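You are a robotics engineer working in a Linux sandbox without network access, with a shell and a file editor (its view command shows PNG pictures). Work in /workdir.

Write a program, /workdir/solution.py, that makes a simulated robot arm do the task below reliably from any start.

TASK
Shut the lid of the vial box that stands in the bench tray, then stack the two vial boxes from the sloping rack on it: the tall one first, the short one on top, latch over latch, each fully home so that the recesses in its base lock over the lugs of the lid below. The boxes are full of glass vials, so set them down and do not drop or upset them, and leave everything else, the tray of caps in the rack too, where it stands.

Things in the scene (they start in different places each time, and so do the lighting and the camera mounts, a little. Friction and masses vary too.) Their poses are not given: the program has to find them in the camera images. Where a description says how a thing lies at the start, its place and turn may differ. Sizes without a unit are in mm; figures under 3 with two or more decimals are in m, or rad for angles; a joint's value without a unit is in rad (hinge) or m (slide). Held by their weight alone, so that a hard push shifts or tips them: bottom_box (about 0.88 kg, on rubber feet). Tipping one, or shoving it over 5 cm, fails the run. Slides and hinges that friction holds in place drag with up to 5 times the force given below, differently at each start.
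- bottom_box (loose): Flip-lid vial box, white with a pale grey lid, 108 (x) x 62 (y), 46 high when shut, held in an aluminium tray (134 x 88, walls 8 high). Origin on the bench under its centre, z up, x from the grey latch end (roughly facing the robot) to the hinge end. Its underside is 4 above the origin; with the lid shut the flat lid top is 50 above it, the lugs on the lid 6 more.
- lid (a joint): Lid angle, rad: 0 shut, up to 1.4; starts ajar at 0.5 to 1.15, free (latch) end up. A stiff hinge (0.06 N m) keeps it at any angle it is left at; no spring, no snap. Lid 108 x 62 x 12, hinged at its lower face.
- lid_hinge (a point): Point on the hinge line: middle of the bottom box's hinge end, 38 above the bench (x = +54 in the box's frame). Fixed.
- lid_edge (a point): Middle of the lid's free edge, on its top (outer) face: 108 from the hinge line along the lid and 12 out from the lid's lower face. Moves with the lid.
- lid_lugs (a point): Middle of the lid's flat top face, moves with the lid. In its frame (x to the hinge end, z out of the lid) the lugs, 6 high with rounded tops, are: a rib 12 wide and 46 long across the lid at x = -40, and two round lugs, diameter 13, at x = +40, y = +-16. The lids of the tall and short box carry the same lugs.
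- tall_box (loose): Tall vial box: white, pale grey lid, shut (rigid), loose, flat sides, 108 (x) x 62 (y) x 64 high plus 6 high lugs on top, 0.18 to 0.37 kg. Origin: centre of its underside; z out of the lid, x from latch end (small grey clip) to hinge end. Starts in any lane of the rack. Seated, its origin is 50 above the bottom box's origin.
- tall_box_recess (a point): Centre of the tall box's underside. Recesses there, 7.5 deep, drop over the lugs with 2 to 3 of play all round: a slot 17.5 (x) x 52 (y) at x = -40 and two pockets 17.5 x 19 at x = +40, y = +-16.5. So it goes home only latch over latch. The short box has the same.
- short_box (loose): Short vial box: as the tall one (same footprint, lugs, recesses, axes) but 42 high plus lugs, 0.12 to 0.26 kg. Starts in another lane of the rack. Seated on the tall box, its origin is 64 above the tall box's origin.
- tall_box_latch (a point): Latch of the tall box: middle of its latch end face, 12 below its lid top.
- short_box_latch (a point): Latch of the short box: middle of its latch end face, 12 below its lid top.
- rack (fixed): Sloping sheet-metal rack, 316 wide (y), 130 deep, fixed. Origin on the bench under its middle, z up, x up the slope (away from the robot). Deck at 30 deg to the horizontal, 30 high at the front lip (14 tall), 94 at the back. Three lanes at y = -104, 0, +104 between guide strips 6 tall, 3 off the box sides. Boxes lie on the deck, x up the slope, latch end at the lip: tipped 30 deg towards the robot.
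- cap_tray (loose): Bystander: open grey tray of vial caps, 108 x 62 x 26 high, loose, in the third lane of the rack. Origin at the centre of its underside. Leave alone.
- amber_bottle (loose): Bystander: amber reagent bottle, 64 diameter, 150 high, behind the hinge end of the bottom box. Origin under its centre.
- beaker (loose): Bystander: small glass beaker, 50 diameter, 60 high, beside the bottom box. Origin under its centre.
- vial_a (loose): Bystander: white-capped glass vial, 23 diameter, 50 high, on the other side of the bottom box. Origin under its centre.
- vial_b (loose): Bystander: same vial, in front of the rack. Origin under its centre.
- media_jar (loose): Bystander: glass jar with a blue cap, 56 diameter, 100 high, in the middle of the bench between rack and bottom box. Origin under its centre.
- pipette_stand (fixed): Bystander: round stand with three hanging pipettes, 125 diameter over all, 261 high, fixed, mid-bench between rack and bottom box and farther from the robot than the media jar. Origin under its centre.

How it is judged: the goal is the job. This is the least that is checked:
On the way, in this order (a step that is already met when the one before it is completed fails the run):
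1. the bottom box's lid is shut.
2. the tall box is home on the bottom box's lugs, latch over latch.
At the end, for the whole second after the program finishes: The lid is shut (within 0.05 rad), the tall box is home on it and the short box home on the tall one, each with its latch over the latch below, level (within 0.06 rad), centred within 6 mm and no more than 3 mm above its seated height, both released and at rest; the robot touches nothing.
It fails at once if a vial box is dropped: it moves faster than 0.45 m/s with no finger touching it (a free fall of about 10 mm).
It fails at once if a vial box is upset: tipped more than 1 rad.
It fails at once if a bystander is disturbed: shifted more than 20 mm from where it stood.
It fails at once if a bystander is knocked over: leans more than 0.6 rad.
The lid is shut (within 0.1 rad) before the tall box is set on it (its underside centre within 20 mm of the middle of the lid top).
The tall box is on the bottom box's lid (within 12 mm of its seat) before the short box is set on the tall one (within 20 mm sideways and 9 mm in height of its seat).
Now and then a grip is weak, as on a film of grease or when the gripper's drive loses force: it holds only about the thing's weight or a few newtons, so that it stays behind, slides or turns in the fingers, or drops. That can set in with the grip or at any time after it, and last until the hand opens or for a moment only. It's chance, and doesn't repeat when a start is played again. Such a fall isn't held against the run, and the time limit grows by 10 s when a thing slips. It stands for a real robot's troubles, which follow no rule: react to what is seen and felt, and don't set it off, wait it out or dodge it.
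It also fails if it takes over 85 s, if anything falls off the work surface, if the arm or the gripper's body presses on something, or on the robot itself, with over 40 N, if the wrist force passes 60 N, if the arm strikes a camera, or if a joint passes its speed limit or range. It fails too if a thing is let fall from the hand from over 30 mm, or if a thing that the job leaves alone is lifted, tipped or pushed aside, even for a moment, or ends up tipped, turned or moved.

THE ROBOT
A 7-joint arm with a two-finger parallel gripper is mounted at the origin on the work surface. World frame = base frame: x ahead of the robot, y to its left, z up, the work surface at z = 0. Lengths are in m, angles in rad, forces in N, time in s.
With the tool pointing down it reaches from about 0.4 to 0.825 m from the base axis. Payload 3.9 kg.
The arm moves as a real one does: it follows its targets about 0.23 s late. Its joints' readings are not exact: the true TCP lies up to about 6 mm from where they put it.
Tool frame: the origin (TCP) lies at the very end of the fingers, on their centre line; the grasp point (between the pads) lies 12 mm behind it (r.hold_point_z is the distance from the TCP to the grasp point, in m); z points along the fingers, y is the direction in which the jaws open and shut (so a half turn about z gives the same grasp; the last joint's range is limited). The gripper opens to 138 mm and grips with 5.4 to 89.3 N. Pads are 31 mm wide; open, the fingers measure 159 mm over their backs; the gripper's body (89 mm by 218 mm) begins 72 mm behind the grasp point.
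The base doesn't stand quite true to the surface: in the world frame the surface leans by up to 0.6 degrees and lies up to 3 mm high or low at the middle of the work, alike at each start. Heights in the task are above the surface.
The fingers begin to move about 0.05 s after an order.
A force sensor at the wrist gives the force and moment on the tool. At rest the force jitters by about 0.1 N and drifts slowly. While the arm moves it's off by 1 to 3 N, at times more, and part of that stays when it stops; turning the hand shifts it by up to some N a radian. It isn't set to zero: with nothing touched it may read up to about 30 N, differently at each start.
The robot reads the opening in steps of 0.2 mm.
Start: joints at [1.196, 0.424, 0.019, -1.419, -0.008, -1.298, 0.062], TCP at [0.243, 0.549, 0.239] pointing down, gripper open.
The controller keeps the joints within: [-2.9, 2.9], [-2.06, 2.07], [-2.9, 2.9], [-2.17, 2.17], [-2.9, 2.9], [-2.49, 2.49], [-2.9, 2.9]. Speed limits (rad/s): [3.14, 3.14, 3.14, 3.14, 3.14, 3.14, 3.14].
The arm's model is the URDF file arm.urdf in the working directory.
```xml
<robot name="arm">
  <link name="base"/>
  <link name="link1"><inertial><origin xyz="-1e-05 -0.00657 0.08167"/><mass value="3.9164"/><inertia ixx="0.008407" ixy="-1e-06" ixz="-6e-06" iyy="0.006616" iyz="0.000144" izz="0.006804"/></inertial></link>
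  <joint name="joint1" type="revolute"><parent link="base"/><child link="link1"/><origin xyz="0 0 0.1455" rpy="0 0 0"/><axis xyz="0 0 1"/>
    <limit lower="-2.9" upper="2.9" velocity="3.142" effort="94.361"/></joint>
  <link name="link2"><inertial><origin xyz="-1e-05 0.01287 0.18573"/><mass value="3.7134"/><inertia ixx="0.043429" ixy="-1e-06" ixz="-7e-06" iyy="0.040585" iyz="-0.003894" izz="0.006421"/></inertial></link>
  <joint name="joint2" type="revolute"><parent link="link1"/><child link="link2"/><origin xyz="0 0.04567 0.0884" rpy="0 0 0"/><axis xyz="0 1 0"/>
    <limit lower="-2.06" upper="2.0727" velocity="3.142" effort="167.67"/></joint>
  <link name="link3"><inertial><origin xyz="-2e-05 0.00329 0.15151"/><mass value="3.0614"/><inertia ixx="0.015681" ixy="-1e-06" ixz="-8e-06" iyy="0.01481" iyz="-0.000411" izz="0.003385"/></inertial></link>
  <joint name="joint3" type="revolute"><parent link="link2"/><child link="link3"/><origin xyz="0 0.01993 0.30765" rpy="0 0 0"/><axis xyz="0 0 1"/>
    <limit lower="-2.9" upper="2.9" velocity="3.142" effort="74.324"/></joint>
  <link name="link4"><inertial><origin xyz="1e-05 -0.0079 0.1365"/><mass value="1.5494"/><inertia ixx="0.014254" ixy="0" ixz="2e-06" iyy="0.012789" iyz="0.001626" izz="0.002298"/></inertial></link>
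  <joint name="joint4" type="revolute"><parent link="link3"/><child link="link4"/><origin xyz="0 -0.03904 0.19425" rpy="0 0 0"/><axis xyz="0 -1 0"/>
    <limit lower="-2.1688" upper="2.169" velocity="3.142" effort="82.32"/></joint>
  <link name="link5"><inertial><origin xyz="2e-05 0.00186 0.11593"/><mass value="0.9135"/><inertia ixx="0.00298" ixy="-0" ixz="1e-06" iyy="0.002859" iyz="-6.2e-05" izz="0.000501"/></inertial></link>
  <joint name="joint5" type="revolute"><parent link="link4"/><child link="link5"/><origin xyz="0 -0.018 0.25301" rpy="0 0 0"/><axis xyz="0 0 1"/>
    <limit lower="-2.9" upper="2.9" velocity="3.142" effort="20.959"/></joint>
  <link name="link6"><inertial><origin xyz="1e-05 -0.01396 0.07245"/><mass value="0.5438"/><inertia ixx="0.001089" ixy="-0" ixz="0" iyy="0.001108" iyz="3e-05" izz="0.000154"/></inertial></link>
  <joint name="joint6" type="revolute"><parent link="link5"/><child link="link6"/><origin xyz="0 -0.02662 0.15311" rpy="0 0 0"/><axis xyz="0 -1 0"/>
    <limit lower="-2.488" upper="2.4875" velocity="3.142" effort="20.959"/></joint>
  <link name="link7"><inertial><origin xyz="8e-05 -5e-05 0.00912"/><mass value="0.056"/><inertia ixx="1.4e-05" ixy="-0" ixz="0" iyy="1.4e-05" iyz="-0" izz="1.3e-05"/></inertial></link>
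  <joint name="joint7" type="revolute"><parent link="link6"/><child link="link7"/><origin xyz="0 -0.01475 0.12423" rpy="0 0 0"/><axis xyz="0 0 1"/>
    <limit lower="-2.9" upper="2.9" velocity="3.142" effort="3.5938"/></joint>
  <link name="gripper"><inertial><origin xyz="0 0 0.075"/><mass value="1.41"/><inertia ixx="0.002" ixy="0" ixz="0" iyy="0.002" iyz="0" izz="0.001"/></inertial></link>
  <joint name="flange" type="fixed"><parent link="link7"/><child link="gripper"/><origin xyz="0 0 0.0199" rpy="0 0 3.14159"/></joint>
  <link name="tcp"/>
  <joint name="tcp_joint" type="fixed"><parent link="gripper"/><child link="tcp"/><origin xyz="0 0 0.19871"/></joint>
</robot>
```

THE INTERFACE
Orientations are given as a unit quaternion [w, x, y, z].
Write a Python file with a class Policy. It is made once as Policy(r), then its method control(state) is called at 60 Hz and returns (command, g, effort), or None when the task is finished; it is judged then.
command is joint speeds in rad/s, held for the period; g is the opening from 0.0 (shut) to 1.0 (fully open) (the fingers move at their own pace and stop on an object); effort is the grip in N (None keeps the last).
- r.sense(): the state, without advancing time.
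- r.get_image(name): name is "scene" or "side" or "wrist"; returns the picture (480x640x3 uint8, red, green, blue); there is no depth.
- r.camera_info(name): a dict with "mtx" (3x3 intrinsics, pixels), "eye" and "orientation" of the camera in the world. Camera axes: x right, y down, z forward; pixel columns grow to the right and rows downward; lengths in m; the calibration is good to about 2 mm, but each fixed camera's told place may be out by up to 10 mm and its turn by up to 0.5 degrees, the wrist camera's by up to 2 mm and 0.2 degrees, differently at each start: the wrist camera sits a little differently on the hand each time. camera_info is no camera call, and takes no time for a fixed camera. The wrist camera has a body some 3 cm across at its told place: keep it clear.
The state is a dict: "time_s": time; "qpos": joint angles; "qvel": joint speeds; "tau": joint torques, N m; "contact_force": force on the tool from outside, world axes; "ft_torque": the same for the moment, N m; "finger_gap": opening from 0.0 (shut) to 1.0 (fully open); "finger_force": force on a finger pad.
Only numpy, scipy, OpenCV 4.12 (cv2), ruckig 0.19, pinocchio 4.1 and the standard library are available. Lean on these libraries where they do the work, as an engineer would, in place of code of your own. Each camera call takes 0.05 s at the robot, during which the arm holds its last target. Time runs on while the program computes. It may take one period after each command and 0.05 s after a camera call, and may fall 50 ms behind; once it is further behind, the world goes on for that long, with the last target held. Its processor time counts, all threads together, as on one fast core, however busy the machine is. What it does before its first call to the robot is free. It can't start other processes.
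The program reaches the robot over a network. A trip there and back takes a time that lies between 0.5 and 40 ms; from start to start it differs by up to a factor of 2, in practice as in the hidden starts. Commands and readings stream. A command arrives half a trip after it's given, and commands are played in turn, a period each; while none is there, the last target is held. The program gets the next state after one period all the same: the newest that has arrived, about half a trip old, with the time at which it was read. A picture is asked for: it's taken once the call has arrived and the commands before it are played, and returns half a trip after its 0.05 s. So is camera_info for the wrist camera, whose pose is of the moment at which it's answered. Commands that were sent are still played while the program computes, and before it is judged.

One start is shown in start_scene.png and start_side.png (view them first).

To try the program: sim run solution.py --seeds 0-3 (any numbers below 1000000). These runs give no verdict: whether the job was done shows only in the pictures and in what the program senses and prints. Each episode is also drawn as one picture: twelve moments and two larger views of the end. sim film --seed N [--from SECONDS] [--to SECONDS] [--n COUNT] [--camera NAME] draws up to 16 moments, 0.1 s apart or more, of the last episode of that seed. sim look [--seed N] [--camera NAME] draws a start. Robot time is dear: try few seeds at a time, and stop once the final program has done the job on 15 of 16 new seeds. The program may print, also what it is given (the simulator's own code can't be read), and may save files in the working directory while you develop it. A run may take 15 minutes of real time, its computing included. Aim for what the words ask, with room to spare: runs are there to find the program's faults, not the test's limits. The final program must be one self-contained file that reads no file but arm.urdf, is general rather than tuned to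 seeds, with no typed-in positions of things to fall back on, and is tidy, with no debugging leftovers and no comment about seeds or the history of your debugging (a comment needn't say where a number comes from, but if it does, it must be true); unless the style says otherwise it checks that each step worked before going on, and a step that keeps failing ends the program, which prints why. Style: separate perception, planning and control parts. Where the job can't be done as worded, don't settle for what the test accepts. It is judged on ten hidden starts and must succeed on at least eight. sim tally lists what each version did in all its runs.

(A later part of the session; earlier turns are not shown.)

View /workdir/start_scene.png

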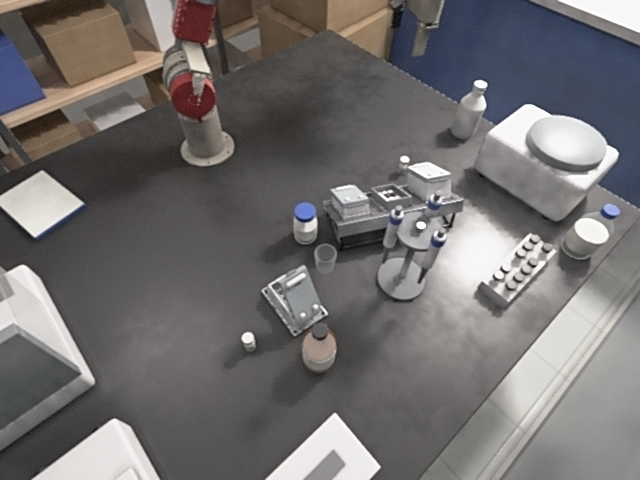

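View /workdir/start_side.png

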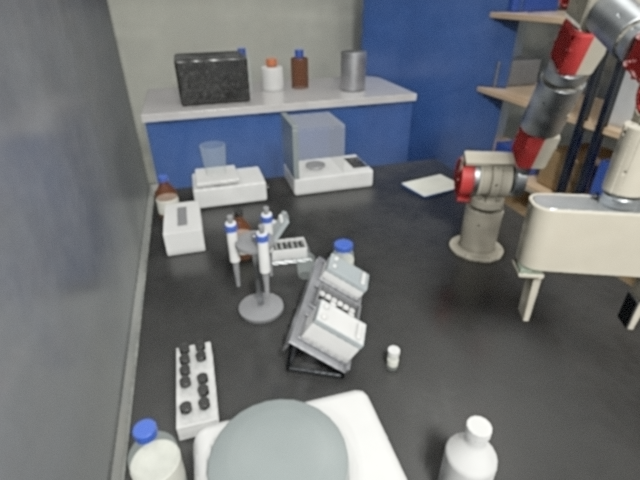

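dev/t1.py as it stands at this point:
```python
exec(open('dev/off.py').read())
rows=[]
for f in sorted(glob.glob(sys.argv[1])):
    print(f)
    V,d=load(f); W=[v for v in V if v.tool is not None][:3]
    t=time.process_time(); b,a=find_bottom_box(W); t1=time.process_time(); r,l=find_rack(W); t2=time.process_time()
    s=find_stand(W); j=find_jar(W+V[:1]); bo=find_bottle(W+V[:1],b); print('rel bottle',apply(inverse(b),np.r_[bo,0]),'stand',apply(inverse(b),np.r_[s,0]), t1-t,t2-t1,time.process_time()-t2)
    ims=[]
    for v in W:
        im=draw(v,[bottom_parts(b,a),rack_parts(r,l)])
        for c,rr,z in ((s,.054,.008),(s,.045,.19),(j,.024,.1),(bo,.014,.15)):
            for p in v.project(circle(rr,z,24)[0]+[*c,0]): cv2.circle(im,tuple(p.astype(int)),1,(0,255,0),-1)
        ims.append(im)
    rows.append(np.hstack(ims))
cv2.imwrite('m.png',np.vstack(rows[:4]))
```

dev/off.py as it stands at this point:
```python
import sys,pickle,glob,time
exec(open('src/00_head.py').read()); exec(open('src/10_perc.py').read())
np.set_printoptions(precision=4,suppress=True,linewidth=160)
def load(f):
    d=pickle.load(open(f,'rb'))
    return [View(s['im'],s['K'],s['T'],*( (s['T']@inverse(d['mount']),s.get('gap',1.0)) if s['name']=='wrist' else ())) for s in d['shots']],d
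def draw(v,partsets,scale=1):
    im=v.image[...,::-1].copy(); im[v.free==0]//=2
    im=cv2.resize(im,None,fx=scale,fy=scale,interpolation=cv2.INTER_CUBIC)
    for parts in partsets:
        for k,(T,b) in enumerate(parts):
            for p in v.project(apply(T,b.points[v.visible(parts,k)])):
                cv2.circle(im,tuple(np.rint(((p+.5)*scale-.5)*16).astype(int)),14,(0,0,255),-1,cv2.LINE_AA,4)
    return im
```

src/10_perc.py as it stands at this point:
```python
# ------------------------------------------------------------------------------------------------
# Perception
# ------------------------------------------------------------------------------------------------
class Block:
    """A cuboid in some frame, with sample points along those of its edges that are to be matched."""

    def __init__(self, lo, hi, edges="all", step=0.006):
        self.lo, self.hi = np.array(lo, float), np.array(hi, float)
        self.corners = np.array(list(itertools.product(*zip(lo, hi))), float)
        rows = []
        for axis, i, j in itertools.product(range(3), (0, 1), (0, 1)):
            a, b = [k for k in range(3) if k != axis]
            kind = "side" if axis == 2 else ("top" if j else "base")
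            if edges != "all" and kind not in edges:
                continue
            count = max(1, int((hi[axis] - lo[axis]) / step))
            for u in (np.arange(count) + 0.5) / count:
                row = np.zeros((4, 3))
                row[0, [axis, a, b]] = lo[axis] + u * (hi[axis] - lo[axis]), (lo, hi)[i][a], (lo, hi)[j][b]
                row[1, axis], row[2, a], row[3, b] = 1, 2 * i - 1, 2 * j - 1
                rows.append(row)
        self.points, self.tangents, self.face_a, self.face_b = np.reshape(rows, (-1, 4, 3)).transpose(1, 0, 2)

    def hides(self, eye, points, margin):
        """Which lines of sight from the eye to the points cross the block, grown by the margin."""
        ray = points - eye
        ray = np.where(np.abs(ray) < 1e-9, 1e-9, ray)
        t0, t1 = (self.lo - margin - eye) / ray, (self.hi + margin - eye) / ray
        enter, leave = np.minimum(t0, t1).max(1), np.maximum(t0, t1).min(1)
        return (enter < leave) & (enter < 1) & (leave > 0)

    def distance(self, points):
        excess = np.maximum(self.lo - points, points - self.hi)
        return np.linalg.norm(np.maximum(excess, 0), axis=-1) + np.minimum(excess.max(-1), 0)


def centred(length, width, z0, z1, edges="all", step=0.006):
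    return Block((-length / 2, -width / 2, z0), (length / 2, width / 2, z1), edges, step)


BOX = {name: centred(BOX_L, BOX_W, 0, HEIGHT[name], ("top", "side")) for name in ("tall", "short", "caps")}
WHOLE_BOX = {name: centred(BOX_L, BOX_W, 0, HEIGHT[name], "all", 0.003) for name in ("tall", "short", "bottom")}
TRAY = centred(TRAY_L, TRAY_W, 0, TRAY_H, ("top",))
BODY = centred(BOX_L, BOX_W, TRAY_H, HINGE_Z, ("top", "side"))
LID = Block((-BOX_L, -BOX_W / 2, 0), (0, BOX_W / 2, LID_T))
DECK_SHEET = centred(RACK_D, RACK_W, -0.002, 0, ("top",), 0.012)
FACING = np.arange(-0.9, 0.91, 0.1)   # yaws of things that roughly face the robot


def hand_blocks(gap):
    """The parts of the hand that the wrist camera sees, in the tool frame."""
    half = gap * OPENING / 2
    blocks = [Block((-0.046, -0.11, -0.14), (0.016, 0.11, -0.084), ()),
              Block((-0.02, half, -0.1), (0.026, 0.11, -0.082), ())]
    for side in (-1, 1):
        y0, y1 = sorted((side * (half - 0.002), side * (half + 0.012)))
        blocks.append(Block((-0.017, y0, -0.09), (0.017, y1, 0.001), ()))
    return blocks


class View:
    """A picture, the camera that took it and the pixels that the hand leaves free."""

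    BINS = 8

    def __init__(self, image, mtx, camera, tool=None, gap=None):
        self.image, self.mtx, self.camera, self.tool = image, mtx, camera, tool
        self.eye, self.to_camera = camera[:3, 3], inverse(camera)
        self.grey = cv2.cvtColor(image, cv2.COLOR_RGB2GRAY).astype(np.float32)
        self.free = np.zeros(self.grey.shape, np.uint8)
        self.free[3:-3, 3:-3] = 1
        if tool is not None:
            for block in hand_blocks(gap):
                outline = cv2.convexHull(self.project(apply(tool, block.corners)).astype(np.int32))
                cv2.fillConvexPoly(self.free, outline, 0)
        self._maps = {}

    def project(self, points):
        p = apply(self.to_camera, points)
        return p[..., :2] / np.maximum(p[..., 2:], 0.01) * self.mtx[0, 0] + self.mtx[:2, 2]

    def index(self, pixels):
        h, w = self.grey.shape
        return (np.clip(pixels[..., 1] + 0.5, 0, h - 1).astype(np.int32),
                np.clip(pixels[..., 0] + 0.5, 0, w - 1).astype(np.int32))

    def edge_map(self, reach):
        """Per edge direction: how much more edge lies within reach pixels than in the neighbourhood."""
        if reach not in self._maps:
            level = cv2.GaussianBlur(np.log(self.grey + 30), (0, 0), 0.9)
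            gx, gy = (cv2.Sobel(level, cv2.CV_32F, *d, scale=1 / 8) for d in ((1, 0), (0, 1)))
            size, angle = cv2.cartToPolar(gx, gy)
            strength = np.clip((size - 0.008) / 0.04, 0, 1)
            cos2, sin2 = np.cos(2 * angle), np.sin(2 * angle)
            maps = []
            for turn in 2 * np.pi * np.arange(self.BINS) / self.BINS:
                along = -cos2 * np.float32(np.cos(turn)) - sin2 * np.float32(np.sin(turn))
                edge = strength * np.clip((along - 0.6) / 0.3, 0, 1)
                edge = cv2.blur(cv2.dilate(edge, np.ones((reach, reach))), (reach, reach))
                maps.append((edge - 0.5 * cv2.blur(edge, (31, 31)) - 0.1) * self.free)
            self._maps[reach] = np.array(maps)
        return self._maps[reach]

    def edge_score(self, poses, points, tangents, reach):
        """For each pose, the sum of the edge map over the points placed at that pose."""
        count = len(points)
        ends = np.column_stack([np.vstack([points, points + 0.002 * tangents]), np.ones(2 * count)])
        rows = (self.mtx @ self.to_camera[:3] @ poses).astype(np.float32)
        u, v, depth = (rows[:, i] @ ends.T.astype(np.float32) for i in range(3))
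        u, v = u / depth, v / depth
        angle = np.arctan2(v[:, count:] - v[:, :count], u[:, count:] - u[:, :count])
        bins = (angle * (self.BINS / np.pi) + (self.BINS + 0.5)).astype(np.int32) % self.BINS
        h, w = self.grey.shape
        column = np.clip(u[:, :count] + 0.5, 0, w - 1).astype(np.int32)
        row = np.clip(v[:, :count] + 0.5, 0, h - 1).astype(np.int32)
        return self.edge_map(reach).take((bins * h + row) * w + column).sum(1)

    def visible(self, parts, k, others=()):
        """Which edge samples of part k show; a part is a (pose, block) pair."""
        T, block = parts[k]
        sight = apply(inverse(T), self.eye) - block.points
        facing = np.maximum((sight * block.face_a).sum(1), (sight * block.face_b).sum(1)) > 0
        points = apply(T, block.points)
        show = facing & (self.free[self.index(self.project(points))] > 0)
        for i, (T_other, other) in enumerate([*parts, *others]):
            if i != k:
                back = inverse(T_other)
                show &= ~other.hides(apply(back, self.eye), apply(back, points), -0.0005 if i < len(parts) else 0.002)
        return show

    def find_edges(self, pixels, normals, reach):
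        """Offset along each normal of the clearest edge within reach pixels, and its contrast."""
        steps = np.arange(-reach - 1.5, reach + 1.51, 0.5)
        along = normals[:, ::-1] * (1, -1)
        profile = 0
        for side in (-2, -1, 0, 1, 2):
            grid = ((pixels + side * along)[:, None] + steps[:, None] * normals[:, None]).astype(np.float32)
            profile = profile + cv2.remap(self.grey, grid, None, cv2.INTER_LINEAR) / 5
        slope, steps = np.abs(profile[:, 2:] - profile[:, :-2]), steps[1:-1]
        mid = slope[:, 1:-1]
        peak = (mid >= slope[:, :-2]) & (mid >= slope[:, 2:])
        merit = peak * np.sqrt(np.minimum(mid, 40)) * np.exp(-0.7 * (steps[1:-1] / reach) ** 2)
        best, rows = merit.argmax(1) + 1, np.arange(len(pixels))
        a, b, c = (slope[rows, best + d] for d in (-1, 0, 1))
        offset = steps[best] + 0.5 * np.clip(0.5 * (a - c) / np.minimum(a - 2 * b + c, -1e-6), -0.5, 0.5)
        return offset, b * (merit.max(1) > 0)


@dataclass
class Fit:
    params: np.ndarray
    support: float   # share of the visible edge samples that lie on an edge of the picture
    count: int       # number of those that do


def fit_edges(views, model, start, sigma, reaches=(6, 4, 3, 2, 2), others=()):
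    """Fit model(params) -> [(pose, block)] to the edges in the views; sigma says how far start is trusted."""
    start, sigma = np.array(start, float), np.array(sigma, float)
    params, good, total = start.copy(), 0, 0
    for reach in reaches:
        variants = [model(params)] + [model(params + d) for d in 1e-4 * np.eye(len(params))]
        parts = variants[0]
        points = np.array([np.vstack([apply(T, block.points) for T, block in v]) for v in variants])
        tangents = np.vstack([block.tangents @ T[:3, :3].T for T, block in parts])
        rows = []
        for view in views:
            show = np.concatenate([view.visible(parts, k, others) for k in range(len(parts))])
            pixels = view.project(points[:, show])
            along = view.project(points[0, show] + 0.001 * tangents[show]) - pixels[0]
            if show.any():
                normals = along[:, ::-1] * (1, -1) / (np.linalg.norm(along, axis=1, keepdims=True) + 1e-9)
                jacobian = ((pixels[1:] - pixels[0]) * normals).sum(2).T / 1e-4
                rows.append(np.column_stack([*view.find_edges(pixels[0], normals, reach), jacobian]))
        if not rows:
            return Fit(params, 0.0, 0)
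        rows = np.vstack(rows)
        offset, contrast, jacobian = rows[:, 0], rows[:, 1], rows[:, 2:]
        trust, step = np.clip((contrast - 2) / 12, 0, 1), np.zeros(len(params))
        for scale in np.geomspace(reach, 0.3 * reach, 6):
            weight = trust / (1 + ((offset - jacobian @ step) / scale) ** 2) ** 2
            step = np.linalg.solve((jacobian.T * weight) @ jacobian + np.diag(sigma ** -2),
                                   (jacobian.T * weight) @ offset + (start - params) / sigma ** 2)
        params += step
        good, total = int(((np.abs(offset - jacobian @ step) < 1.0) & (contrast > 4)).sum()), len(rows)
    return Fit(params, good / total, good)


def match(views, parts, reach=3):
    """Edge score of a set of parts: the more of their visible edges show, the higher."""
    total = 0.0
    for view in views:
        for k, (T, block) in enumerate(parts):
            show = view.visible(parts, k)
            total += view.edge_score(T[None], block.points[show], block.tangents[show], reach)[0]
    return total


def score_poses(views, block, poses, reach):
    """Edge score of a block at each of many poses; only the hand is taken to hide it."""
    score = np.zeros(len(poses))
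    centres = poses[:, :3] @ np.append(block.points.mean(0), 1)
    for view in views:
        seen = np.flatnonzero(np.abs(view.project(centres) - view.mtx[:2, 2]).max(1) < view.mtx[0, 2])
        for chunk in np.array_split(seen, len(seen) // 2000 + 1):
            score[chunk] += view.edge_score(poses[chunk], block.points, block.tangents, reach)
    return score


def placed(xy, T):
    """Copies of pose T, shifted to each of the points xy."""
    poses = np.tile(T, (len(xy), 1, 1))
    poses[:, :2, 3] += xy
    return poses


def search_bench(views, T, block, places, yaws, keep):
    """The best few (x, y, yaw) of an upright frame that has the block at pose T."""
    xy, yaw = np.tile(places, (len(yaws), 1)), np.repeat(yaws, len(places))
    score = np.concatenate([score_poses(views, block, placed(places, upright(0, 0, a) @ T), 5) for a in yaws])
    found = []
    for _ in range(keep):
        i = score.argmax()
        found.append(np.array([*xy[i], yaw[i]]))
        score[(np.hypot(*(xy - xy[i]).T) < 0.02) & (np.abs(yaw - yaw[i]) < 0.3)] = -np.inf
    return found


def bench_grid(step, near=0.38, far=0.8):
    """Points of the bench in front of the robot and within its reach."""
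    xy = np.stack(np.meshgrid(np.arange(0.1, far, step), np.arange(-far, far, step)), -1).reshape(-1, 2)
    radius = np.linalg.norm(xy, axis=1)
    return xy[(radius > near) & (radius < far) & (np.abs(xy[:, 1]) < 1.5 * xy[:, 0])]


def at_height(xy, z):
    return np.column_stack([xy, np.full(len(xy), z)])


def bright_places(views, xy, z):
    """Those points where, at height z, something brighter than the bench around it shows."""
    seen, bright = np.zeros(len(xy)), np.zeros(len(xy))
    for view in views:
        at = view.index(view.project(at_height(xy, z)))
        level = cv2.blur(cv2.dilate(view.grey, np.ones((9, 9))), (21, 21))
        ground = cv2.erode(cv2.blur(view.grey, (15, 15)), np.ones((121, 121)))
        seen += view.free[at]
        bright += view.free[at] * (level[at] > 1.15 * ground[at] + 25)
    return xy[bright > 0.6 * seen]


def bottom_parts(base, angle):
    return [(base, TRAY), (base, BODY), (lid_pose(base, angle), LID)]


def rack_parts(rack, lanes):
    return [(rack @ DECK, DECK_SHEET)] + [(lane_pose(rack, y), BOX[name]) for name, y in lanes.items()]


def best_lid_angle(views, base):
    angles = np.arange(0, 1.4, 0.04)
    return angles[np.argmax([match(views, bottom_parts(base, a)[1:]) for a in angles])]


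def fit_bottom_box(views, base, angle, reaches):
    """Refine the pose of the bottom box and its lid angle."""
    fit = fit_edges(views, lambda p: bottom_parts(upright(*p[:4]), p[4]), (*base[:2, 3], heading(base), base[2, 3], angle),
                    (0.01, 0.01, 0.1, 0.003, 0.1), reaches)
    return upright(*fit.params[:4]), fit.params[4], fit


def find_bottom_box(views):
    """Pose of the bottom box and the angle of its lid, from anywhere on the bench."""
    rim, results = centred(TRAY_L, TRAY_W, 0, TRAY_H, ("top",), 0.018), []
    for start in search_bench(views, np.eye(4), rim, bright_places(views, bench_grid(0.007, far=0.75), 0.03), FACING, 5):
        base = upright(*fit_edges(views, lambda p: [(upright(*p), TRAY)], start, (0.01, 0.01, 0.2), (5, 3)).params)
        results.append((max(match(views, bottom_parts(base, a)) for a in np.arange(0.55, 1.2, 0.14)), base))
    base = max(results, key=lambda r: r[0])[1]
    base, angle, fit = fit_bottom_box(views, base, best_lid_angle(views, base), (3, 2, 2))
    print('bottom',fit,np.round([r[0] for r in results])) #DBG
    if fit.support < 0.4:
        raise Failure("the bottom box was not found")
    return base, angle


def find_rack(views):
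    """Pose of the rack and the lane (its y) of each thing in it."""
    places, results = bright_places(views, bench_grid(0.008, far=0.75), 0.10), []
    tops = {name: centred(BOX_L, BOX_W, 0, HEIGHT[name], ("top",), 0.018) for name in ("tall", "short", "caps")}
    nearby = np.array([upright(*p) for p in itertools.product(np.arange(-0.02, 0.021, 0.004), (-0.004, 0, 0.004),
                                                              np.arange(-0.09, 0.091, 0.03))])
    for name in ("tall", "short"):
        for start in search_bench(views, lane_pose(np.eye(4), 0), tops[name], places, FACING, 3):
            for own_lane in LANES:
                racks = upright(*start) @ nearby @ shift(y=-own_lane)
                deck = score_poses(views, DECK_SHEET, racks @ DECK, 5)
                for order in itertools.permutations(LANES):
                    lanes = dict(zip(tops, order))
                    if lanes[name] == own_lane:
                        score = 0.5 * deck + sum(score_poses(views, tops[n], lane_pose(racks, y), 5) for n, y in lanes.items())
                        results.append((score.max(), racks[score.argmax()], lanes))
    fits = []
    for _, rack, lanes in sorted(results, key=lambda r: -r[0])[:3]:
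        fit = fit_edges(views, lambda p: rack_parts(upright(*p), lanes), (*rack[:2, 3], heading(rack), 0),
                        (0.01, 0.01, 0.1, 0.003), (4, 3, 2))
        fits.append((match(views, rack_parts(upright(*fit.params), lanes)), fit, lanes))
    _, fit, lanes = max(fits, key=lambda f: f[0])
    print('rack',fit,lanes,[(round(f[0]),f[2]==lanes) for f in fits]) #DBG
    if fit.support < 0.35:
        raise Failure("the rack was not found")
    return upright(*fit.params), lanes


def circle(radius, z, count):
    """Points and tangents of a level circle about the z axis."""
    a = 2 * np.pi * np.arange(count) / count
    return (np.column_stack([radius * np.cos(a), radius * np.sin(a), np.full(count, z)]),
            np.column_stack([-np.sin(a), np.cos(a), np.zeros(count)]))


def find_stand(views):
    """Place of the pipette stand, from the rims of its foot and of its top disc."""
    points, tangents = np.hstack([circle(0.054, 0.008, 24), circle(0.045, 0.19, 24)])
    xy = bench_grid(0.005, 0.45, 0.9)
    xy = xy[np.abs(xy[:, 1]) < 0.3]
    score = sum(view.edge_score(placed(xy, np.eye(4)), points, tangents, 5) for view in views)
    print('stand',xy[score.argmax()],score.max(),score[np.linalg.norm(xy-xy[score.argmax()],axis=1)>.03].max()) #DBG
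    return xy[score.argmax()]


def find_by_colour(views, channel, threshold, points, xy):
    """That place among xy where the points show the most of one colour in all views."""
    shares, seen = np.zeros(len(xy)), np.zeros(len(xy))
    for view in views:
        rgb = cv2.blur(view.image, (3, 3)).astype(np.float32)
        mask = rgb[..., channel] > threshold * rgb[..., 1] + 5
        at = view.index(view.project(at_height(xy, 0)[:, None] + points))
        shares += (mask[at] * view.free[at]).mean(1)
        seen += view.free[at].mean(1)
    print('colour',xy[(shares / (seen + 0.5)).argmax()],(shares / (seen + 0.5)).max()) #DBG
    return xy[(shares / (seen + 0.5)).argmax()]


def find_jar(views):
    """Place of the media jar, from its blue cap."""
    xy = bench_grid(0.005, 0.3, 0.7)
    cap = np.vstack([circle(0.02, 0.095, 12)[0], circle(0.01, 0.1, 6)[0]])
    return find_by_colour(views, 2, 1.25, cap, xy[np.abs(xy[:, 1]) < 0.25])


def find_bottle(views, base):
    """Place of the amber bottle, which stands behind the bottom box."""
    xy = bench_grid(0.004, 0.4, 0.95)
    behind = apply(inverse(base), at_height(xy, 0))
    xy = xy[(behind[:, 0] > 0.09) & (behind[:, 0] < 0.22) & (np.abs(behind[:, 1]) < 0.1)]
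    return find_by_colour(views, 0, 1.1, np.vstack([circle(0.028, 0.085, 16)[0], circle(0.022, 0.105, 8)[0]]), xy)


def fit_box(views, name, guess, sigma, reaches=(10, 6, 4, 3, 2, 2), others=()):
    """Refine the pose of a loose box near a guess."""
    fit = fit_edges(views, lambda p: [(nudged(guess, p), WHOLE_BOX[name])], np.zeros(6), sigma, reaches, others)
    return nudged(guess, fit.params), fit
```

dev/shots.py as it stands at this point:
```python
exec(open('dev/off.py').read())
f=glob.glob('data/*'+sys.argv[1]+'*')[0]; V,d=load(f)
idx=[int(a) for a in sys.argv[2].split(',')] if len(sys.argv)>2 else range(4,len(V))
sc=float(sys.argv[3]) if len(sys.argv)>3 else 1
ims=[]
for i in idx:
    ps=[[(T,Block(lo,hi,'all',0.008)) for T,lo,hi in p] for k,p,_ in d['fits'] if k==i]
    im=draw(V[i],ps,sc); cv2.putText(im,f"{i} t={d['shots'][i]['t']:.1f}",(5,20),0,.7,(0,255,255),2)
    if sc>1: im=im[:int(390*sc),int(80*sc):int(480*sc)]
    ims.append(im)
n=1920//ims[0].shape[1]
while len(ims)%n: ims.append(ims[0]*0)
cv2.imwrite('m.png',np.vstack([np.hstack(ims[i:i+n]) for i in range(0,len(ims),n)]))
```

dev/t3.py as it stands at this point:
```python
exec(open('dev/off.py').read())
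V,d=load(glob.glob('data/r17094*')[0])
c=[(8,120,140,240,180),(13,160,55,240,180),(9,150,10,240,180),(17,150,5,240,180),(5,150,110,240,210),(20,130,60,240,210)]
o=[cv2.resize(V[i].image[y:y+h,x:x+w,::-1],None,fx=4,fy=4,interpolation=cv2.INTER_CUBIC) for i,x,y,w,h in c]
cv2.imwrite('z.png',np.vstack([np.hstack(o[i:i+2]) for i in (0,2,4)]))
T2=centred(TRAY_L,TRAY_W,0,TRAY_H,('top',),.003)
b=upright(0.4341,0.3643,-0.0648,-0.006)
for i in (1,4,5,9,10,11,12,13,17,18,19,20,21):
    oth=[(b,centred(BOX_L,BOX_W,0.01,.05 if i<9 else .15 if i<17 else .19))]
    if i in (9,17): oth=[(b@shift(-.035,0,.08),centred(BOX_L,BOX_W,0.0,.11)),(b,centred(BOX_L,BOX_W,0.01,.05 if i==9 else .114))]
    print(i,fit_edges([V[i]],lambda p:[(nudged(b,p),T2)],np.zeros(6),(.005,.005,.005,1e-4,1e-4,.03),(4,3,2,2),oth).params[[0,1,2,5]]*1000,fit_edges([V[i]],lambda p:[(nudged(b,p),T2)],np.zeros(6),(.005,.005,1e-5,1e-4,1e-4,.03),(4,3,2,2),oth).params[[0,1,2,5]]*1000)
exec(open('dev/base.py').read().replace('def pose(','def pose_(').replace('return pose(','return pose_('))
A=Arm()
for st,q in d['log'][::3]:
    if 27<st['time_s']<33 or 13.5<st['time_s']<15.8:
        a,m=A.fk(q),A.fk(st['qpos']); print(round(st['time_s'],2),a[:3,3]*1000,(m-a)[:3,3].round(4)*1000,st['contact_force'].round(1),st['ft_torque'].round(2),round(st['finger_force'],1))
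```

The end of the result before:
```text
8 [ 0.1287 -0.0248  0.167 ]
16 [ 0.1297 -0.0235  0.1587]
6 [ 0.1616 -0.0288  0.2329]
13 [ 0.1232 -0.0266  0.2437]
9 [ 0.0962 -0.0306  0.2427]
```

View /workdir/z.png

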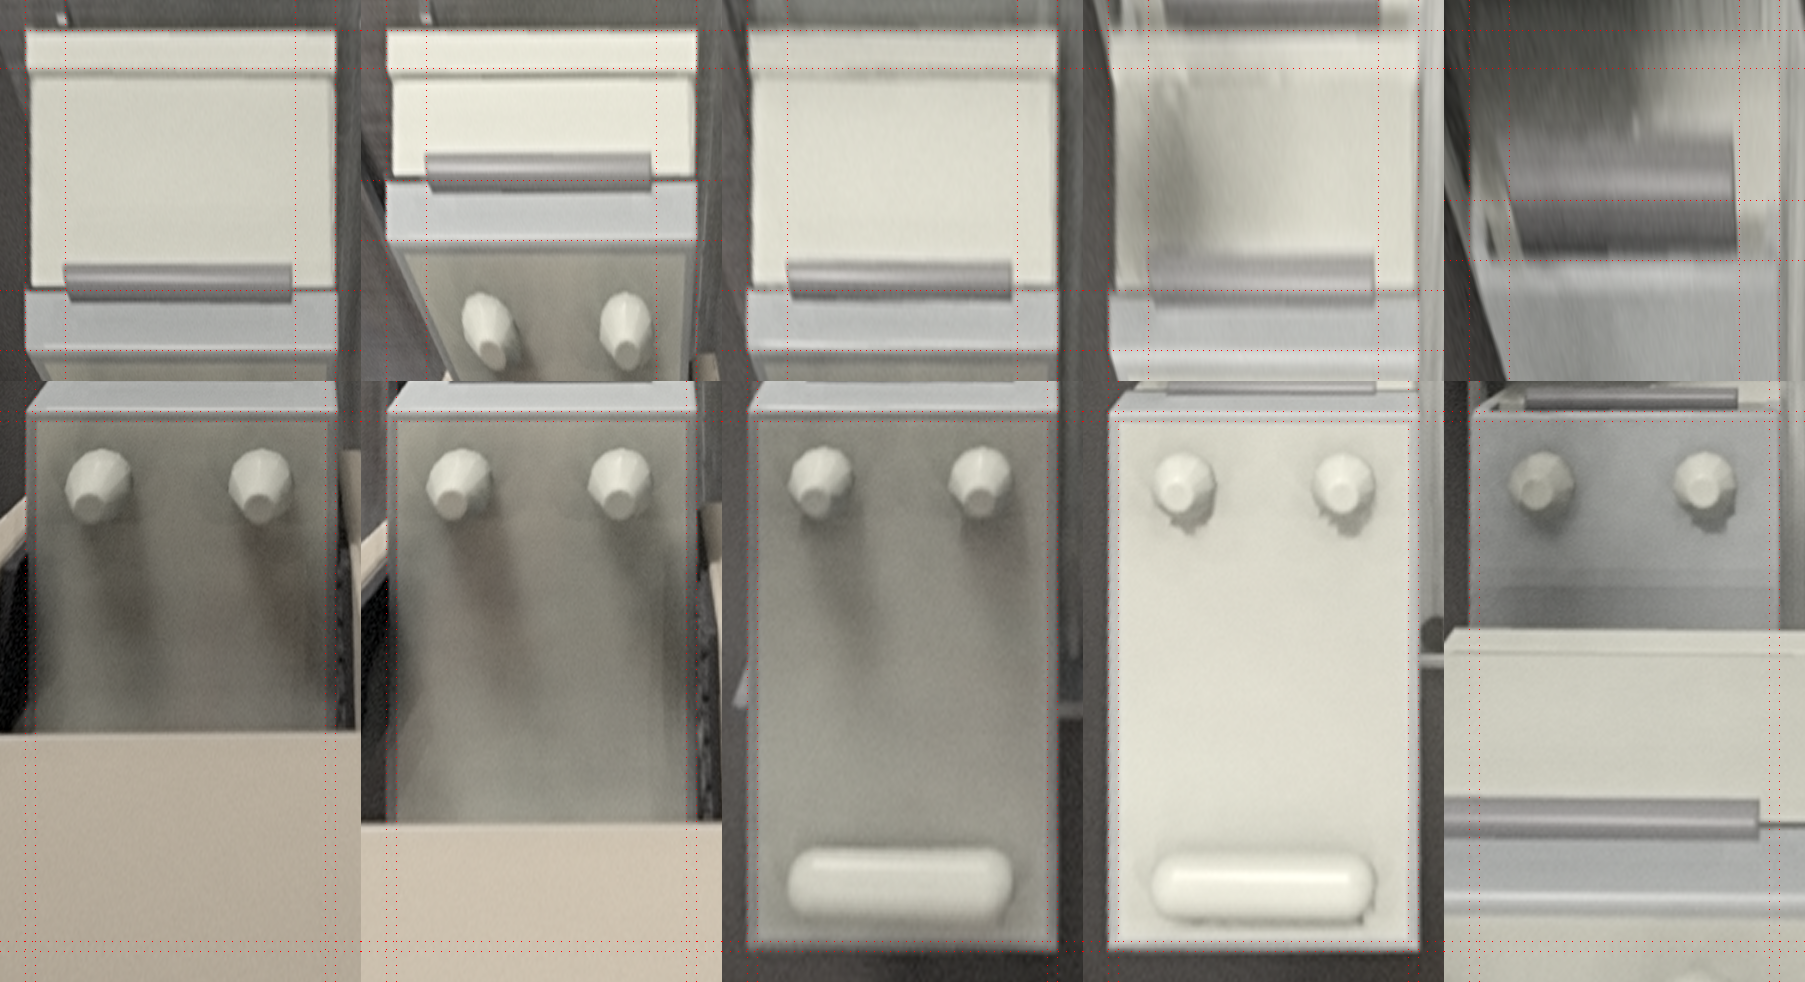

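```bash
cd /workdir; python3 - <<'E'
p=open('src/10_perc.py').read()
a=p.index('class Block:'); b=p.index('    def hides(')
p=p[:a]+'''def edge_samples(start, end, face_a, face_b, bright=(0, 0, 0), step=0.003):
    """Rows of (point, tangent, the normals of the two faces that meet there, direction to the brighter side)."""
    start, run = np.array(start, float), np.subtract(end, start)
    length = np.linalg.norm(run)
    count = max(1, int(length / step))
    return [(start + run * (i + 0.5) / count, run / length, face_a, face_b, bright) for i in range(count)]


def cuboid_edges(lo, hi, kinds, step=0.003):
    """Samples of a cuboid's "top", "side" and "base" edges."""
    rows, unit = [], np.eye(3)
    for axis, i, j in itertools.product(range(3), (0, 1), (0, 1)):
        a, b = [k for k in range(3) if k != axis]
        if ("side" if axis == 2 else "top" if j else "base") in kinds:
            corner = unit[a] * (lo, hi)[i][a] + unit[b] * (lo, hi)[j][b]
            rows += edge_samples(corner + unit[axis] * lo[axis], corner + unit[axis] * hi[axis],
                                 unit[a] * (2 * i - 1), unit[b] * (2 * j - 1), step=step)
    return rows


class Block:
    """A solid cuboid in some frame, with samples of the edges by which it is recognised."""

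    def __init__(self, lo, hi, samples=()):
        self.lo, self.hi = np.array(lo, float), np.array(hi, float)
        self.corners = np.array(list(itertools.product(*zip(lo, hi))), float)
        self.points, self.tangents, self.face_a, self.face_b, self.bright = (
            np.array(samples, float).reshape(-1, 5, 3).transpose(1, 0, 2))

'''+p[b:]
a=p.index('def centred('); b=p.index('def hand_blocks')
p=p[:a]+'''def extent(length, width, z0, z1):
    return (-length / 2, -width / 2, z0), (length / 2, width / 2, z1)


def plain_block(lo, hi, kinds, step):
    return Block(lo, hi, cuboid_edges(lo, hi, kinds, step))


def circle(radius, z, count):
    """Points and tangents of a level circle about the z axis."""
    a = 2 * np.pi * np.arange(count) / count
    return (np.column_stack([radius * np.cos(a), radius * np.sin(a), np.full(count, z)]),
            np.column_stack([-np.sin(a), np.cos(a), np.zeros(count)]))


def detailed_box(height):
    """A shut vial box as it looks from close by and from above its hinge end: foot, inset body, lid, rod, lugs."""
    foot, seam, up, back = 0.0085, height - LID_T, (0, 0, 1), (1, 0, 0)
    rows = cuboid_edges(*extent(BOX_L, BOX_W, 0, foot), ("base", "side"))
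    rows += cuboid_edges(*extent(BOX_L - 0.0016, BOX_W - 0.0016, foot, seam), ("side",))
    rows += cuboid_edges(*extent(BOX_L, BOX_W, seam, height), ("top", "side"))
    rod_x, rod_z = BOX_L / 2 + 0.0024, seam - 0.0012
    rows += edge_samples((rod_x, -0.022, rod_z), (rod_x, 0.022, rod_z), up, back, back, 0.002)
    for side in (-1, 1):
        ends = [(BOX_L / 2, side * y, seam) for y in (0.024, 0.030)]
        rows += edge_samples(*ends, back, back, (0, 0, -1))
        for point, tangent in zip(*circle(0.0065, 0, 12)):
            if point[0] > 0.001:
                rows.append((point + (0.04, side * 0.016, height), tangent, up, up, -point / 0.0065))
    return Block(*extent(BOX_L, BOX_W, 0, height), rows)


BOX = {n: plain_block(*extent(BOX_L, BOX_W, 0, HEIGHT[n]), ("top", "side"), 0.006) for n in ("tall", "short", "caps")}
BOX_TOP = {n: plain_block(*extent(BOX_L, BOX_W, 0, HEIGHT[n]), ("top",), 0.018) for n in BOX}
CLOSE_BOX = {n: detailed_box(HEIGHT[n]) for n in ("tall", "short")}
TRAY = plain_block(*extent(TRAY_L, TRAY_W, 0, TRAY_H), ("top",), 0.004)
TRAY_RIM = plain_block(*extent(TRAY_L, TRAY_W, 0, TRAY_H), ("top",), 0.018)
BODY = plain_block(*extent(BOX_L, BOX_W, TRAY_H, HINGE_Z), ("top", "side"), 0.006)
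LID = plain_block((-BOX_L, -BOX_W / 2, 0), (0, BOX_W / 2, LID_T), ("top", "side", "base"), 0.005)
DECK_SHEET = plain_block(*extent(RACK_D, RACK_W, -0.002, 0), ("top",), 0.012)
FACING = np.arange(-0.9, 0.91, 0.1)   # yaws of things that roughly face the robot


'''+p[b:]
a=p.index('def hand_blocks'); b=p.index('class View')
p=p[:a]+'''def hand_blocks(gap):
    """The parts of the hand that the wrist camera sees, in the tool frame."""
    half = gap * OPENING / 2
    blocks = [Block((-0.046, -0.11, -0.14), (0.015, 0.11, -0.084))]
    for side in (-1, 1):
        y0, y1 = sorted((side * half, side * (half + 0.012)))
        blocks.append(Block((-0.016, y0, -0.09), (0.016, y1, 0.001)))
        y0, y1 = sorted((side * half, side * (half + 0.045)))
        blocks.append(Block((-0.02, y0, -0.1), (0.019, y1, -0.082)))
    return blocks


'''+p[b:]
p=p.replace('''        if tool is not None:
            for block in hand_blocks(gap):
                outline = cv2.convexHull(self.project(apply(tool, block.corners)).astype(np.int32))
                cv2.fillConvexPoly(self.free, outline, 0)
''','''        self.hand = [] if tool is None else [(tool, block) for block in hand_blocks(gap)]
        for _, block in self.hand:
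            outline = cv2.convexHull(self.project(apply(tool, block.corners)).astype(np.int32))
            cv2.fillConvexPoly(self.free, outline, 0)
        self.free = cv2.erode(self.free, np.ones((7, 7)))
''')
a=p.index('    def visible('); b=p.index('        steps = np.arange(-reach')
p=p[:a]+'''    def visible(self, parts, k, others=()):
        """Which edge samples of part k show, and the direction to their brighter side; a part is (pose, block)."""
        T, block = parts[k]
        sight = apply(inverse(T), self.eye) - block.points
        front_a, front_b = (sight * block.face_a).sum(1) > 0, (sight * block.face_b).sum(1) > 0
        points = apply(T, block.points)
        pixels = self.project(points)
        show = (front_a | front_b) & (pixels.min(1) > 5) & (pixels < np.array(self.grey.shape[::-1]) - 6).all(1)
        for i, (T_other, other) in enumerate([*parts, *others, *self.hand]):
            if i != k and show.any():
                back = inverse(T_other)
                margin = -0.0005 if i < len(parts) else 0.002
                show[show] = ~other.hides(apply(back, self.eye), apply(back, points[show]), margin)
        outline = (front_a != front_b)[:, None] & ~block.bright.any(1, keepdims=True)
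        return show, np.where(outline, -block.face_a - block.face_b, block.bright) @ T[:3, :3].T

    def find_edges(self, pixels, normals, signs, reach):
        """Offset along each normal of the clearest edge within reach pixels, and its contrast.

        Where a sign says which side should be the brighter, edges of the other sense count for little."""
'''+p[b:]
p=p.replace('''        slope, steps = np.abs(profile[:, 2:] - profile[:, :-2]), steps[1:-1]
''','''        slope, steps = profile[:, 2:] - profile[:, :-2], steps[1:-1]
        slope = np.abs(slope) * np.where(slope * signs[:, None] < 0, 0.15, 1)
''')
p=p.replace('''            show = np.concatenate([view.visible(parts, k, others) for k in range(len(parts))])
            pixels = view.project(points[:, show])
            along = view.project(points[0, show] + 0.001 * tangents[show]) - pixels[0]
            if show.any():
                normals = along[:, ::-1] * (1, -1) / (np.linalg.norm(along, axis=1, keepdims=True) + 1e-9)
                jacobian = ((pixels[1:] - pixels[0]) * normals).sum(2).T / 1e-4
                rows.append(np.column_stack([*view.find_edges(pixels[0], normals, reach), jacobian]))
''','''            show, bright = map(np.concatenate, zip(*[view.visible(parts, k, others) for k in range(len(parts))]))
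            if show.any():
                pixels = view.project(points[:, show])
                along, lighter = (view.project(points[0, show] + 0.001 * d[show]) - pixels[0] for d in (tangents, bright))
                normals = along[:, ::-1] * (1, -1) / (np.linalg.norm(along, axis=1, keepdims=True) + 1e-9)
                signs = np.sign((lighter * normals).sum(1)) * bright[show].any(1)
                jacobian = ((pixels[1:] - pixels[0]) * normals).sum(2).T / 1e-4
                rows.append(np.column_stack([*view.find_edges(pixels[0], normals, signs, reach), jacobian]))
''')
p=p.replace("            show = view.visible(parts, k)\n","            show, _ = view.visible(parts, k)\n")
p=p.replace('''    rim, results = centred(TRAY_L, TRAY_W, 0, TRAY_H, ("top",), 0.018), []
    for start in search_bench(views, np.eye(4), rim, bright_places(views, bench_grid(0.007, far=0.75), 0.03), FACING, 5):''','''    places, results = bright_places(views, bench_grid(0.007, far=0.75), 0.03), []
    for start in search_bench(views, np.eye(4), TRAY_RIM, places, FACING, 5):''')
p=p.replace('''    tops = {name: centred(BOX_L, BOX_W, 0, HEIGHT[name], ("top",), 0.018) for name in ("tall", "short", "caps")}
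''','').replace('tops[','BOX_TOP[').replace('zip(tops,','zip(BOX,')
a=p.rindex('def circle('); b=p.index('def find_stand')
p=p[:a]+p[b:]
a=p.index('def fit_bottom_box'); b=p.index('def find_bottom_box')
p=p[:a]+'''def fit_bottom_box(views, base, angle, reaches):
    """Refine the pose of the bottom box and its lid angle."""
    fit = fit_edges(views, lambda p: bottom_parts(nudged(base, p), p[6]), (0, 0, 0, 0, 0, 0, angle),
                    (0.01, 0.01, 0.003, 0.001, 0.001, 0.1, 0.1), reaches)
    return nudged(base, fit.params), fit.params[6], fit


'''+p[b:]
a=p.index('def fit_box(')
p=p[:a]+'''def fit_tray(view, base, others):
    """Pose of the bottom box from the rim of its tray, which shows even under a stack; None if it does not."""
    fit = fit_edges([view], lambda p: [(nudged(base, p), TRAY)], np.zeros(6),
                    (0.004, 0.004, 0.001, 1e-4, 1e-4, 0.02), (6, 4, 3, 2), others)
    print('    tray',fit) #DBG
    return nudged(base, fit.params) if fit.support > 0.6 and fit.count > 15 else None


def fit_box(views, name, guesses, sigma, others=()):
    """The best fit of a loose box from a few first guesses: (pose, fit)."""
    results = []
    for guess in guesses:
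        fit = fit_edges(views, lambda p: [(nudged(guess, p), CLOSE_BOX[name])], np.zeros(6), sigma,
                        (8, 5, 3, 2, 2), others)
        results.append((nudged(guess, fit.params), fit))
        if fit.support > SURE and fit.count > 50:
            break
    print('    box',len(results),max(results, key=lambda r: r[1].count)[1]) #DBG
    return max(results, key=lambda r: r[1].count)


def best_poses(views, block, poses, keep):
    """The best few of many poses, no two alike."""
    score, found = score_poses(views, block, poses, 5), []
    for _ in range(keep):
        found.append(poses[score.argmax()])
        apart = np.abs(poses[:, :3] @ np.append(block.hi, 1) - apply(found[-1], block.hi)).max(1)
        score[apart < 0.007] = -np.inf
    return found


def find_resting_box(view, name, guess):
    """Pose of a box that rests within a centimetre or two of the guess, or None."""
    def guesses():
        yield guess
        steps = np.arange(-0.018, 0.0181, 0.003)
        nearby = [pose((x, y, 0), (0, 0, a)) for x, y, a in itertools.product(steps, steps, np.arange(-0.15, 0.151, 0.05))]
        yield from best_poses([view], BOX[name], guess @ np.array(nearby), 3)
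    box, fit = fit_box([view], name, guesses(), (0.005, 0.005, 0.003, 0.01, 0.01, 0.03))
    return box if fit.support > FAIR else None


def find_held_box(view, name, grip):
    """Pose of a box between the fingers, where it may have slid and turned since it had the given grip; or None."""
    def guesses():
        yield view.tool @ inverse(grip)
        centre, home = view.tool @ shift(z=-HOLD_DEPTH), shift(z=HOLD_DEPTH) @ inverse(grip)
        slides = [shift(x, 0, z) for x in np.arange(-0.039, 0.04, 0.003) for z in np.arange(-0.012, 0.05, 0.003)]
        turns = [pitch(a) @ home for a in np.arange(-0.8, 0.81, 0.05)]
        poses = centre @ np.array(slides)[:, None] @ np.array(turns)
        yield from best_poses([view], BOX[name], poses.reshape(-1, 4, 4), 5)
    box, fit = fit_box([view], name, guesses(), (0.005, 0.002, 0.005, 0.005, 0.06, 0.005))
    return box if fit.support > FAIR else None


def find_fallen_box(views, name, last, spots):
    """Pose of a box that left the hand at pose last: upright on the bench nearby, or at one of the spots; or None."""
    steps = np.arange(-0.12, 0.121, 0.005)
    xy = last[:2, 3] + np.array(list(itertools.product(steps, steps)))
    guesses = []
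    for spot, places, turns in [(upright(0, 0, heading(last)), xy, np.arange(-0.9, 0.91, 0.075))] + [
            (T, xy[np.abs(xy - last[:2, 3]).max(1) < 0.03] - last[:2, 3], np.arange(-0.3, 0.31, 0.075)) for T in spots]:
        poses = np.vstack([placed(places, spot @ upright(0, 0, a)) for a in turns])
        guesses += best_poses(views, BOX_TOP[name], poses, 2)
    box, fit = fit_box(views, name, guesses, (0.01, 0.01, 0.01, 0.1, 0.1, 0.1))
    return box if fit.support > FAIR else None


'''
p=p.replace("FACING = np","SURE, FAIR = 0.75, 0.55   # shares of a box's edges that must be found to stop searching, and to accept a fit\nFACING = np")
open('src/10_perc.py','w').write(p)
o=open('dev/off.py').read().replace("b.points[v.visible(parts,k)]","b.points[v.visible(parts,k)[0]]"); open('dev/off.py','w').write(o)
o=open('dev/shots.py').read().replace("Block(lo,hi,'all',0.008)","plain_block(lo,hi,('top','side','base'),0.008)"); open('dev/shots.py','w').write(o)
E
cat > dev/t5.py <<'E'
exec(open('dev/off.py').read())
V,d=load(glob.glob('data/r17094*')[0])
def gf(name): return shift(z={"tall": 0.036, "short": 0.028}[name]) @ pitch(np.radians(20)) @ FLIP @ shift(z=HOLD_DEPTH)
b=upright(0.4341,0.3643,-0.0648,-0.006)
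b,a,f=fit_bottom_box([V[5]],b,0,(6,4,3,2)); print(f)
for n,ids in (('tall',range(7,13)),('short',range(15,21))):
    for i in ids:
        t=time.process_time(); h=find_held_box(V[i],n,gf(n)); print(i,'rel base',np.r_[difference(b,h)],time.process_time()-t)
print('perturbed')
for dd in (pose((.01,0,.01),(0,.2,0)),pose((0,0,-.02),(0,0,0)),pose((-.004,0,-.004),(0,-.4,0))):
    t=time.process_time();h=find_held_box(V[9],'tall',dd@gf('tall')); print(np.r_[difference(V[9].tool@inverse(gf('tall')),h)],time.process_time()-t)
t=find_resting_box(V[13],'tall',b@shift(z=.05)); s=find_resting_box(V[21],'short',t@shift(z=.064))
print(np.r_[difference(b,t)],np.r_[difference(t,s)])
for dd in (shift(z=.006),shift(z=-.006),shift(.008,0.005),shift(-.012,0.005)):
    print(np.r_[difference(t,find_resting_box(V[21],'short',t@shift(z=.064)@dd))])
E
python3 dev/t5.py; python3 dev/t1.py 'data/sv*' | grep -v colour
```

```text
Fit(params=array([ 0.    , -0.0001, -0.0002, -0.0003, -0.0001,  0.0006,  0.0049]), support=0.9175257731958762, count=178)
    box 1 Fit(params=array([-0.001 ,  0.0008,  0.0004,  0.0015,  0.007 , -0.0012]), support=0.8515625, count=109)
7 rel base [ 0.0958 -0.4522  0.0587  0.0472 -0.5087  0.16  ] 0.016130573999999953
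    box 1 Fit(params=array([-0.0009,  0.0007,  0.0005,  0.0006,  0.0063, -0.0007]), support=0.875, count=112)
8 rel base [ 0.0953 -0.4519  0.0982  0.0471 -0.508   0.163 ] 0.014851632999999698
    box 4 Fit(params=array([ 0.0029,  0.0005, -0.0031, -0.0008, -0.0425, -0.0013]), support=0.8671875, count=111)
9 rel base [-0.0302 -0.0057  0.0793 -0.002   0.0014 -0.0135] 1.402232643
    box 4 Fit(params=array([ 0.0029,  0.0004, -0.0029, -0.0028, -0.0408, -0.0017]), support=0.859375, count=110)
10 rel base [ 0.0007  0.0009  0.0618  0.0101 -0.0032 -0.0157] 1.1199353789999997
    box 1 Fit(params=array([-0.0013,  0.0005,  0.0004,  0.0005,  0.016 ,  0.0006]), support=0.7890625, count=101)
11 rel base [ 0.0013 -0.0003  0.0582  0.0093  0.0079 -0.0023] 0.0483927839999998
    box 1 Fit(params=array([-0.0009,  0.0004,  0.0005, -0.0017,  0.0104, -0.0004]), support=0.890625, count=114)
12 rel base [ 0.0025  0.0009  0.0526  0.012   0.0042 -0.0121] 0.048755572000000136
    box 1 Fit(params=array([-0.0018,  0.0006, -0.    ,  0.0003,  0.0032, -0.0006]), support=0.9152542372881356, count=108)
15 rel base [ 0.1125 -0.555   0.0578  0.0435 -0.5176  0.1593] 0.06276897700000017
    box 1 Fit(params=array([-0.0017,  0.0007, -0.0003,  0.0001,  0.0003, -0.0006]), support=0.9152542372881356, count=108)
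16 rel base [ 0.1122 -0.554   0.0972  0.0453 -0.5188  0.1612] 0.06273356500000027
    box 5 Fit(params=array([-0.0018,  0.0006,  0.0026, -0.0004,  0.0474, -0.0009]), support=0.8389830508474576, count=99)
17 rel base [-0.0244 -0.0073  0.1448 -0.0059  0.0064 -0.0142] 1.0457660549999996
    box 1 Fit(params=array([-0.002 ,  0.0007,  0.0004,  0.0015,  0.0201, -0.0007]), support=0.8416666666666667, count=101)
18 rel base [0.0018 0.0042 0.1295 0.0072 0.0459 0.0022] 0.047361373000000206
    box 6 Fit(params=array([-0.0018,  0.0006,  0.0002,  0.0009,  0.0078, -0.0004]), support=0.7033898305084746, count=83)
19 rel base [ 0.0029  0.0032  0.1169  0.0074  0.0346 -0.0424] 1.1172244210000004
    box 1 Fit(params=array([-0.0019,  0.0007,  0.0005,  0.0006,  0.0148, -0.0014]), support=0.8559322033898306, count=101)
20 rel base [ 0.0029  0.0032  0.1169  0.0062  0.041  -0.0481] 0.06022691400000024
perturbed
    box 6 Fit(params=array([-0.0008, -0.0014,  0.0069,  0.    ,  0.0229,  0.    ]), support=0.503448275862069, count=73)
data/sv00_2032.pkl
bottom Fit(params=array([-0.0004,  0.0001, -0.0017,  0.0002,  0.0001,  0.0013,  1.0545]), support=0.7156862745098039, count=292) [199.  95.  35.  92.  45.]
rack Fit(params=array([ 0.4767, -0.2726, -0.2677, -0.0028]), support=0.7811634349030471, count=282) {'tall': 0.104, 'short': -0.104, 'caps': 0.0} [(217, True), (217, True), (177, False)]
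stand [ 0.7   -0.065] 36.846436 17.613918
rel bottle [ 0.134  -0.013   0.0017] stand [ 0.2062 -0.1995  0.0017] 1.1706651689999998 0.7026477940000002 0.9927891749999995
data/sv01_2030.pkl
bottom Fit(params=array([-0.0009,  0.0004, -0.0035, -0.0003, -0.    ,  0.0041,  0.9262]), support=0.9047619047619048, count=228) [110. 126.  69.  77.  62.]
rack Fit(params=array([ 0.5206, -0.1992,  0.0928, -0.0042]), support=0.6723300970873787, count=277) {'tall': 0.104, 'short': 0.0, 'caps': -0.104} [(229, True), (229, True), (168, False)]
stand [0.59  0.075] 41.568966 16.852901
rel bottle [0.1352 0.0289 0.0035] stand [ 0.1729 -0.2763  0.0034] 0.7489036460000005 0.5736083599999997 0.6354045670000001
data/sv02_2035.pkl
bottom Fit(params=array([ 0.001 , -0.0007, -0.0035, -0.    ,  0.    , -0.012 ,  0.814 ]), support=0.5688073394495413, count=248) [209.  91.  22. 109.  22.]
rack Fit(params=array([ 0.4852,  0.19  ,  0.0694, -0.0063]), support=0.7138157894736842, count=217) {'tall': 0.0, 'short': -0.104, 'caps': 0.104} [(183, True), (183, True), (140, False)]
stand [0.645 0.12 ] 42.161774 18.323286
rel bottle [ 0.1349 -0.0226  0.0035] stand [0.037  0.2854 0.0035] 0.8995580890000001 0.6395681480000004 0.5887034829999997
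data/sv03_2031.pkl
bottom Fit(params=array([-0.0007, -0.0002, -0.0023,  0.0002, -0.    , -0.0027,  1.0745]), support=0.7838616714697406, count=272) [190. 106.  59.  28.  61.]
rack Fit(params=array([ 0.4762,  0.2367, -0.4283, -0.0056]), support=0.7056737588652482, count=199) {'tall': 0.0, 'short': 0.104, 'caps': -0.104} [(176, True), (174, True), (144, False)]
stand [ 0.585 -0.11 ] 40.098114 12.550697
rel bottle [0.1384 0.022  0.0022] stand [0.0437 0.2344 0.0022] 0.7323587309999997 0.6162401870000007 0.647325305999999
Traceback (most recent call last):
  File "/workdir/dev/t5.py", line 11, in <module>
    t=time.process_time();h=find_held_box(V[9],'tall',dd@gf('tall')); print(np.r_[difference(V[9].tool@inverse(gf('tall')),h)],time.process_time()-t)
                                                                                  ~~~~~~~~~~^^^^^^^^^^^^^^^^^^^^^^^^^^^^^^^^^
  File "<string>", line 88, in difference
ValueError: matmul: Input operand 1 does not have enough dimensions (has 0, gufunc core with signature (n?,k),(k,m?)->(n?,m?) requires 1)
```

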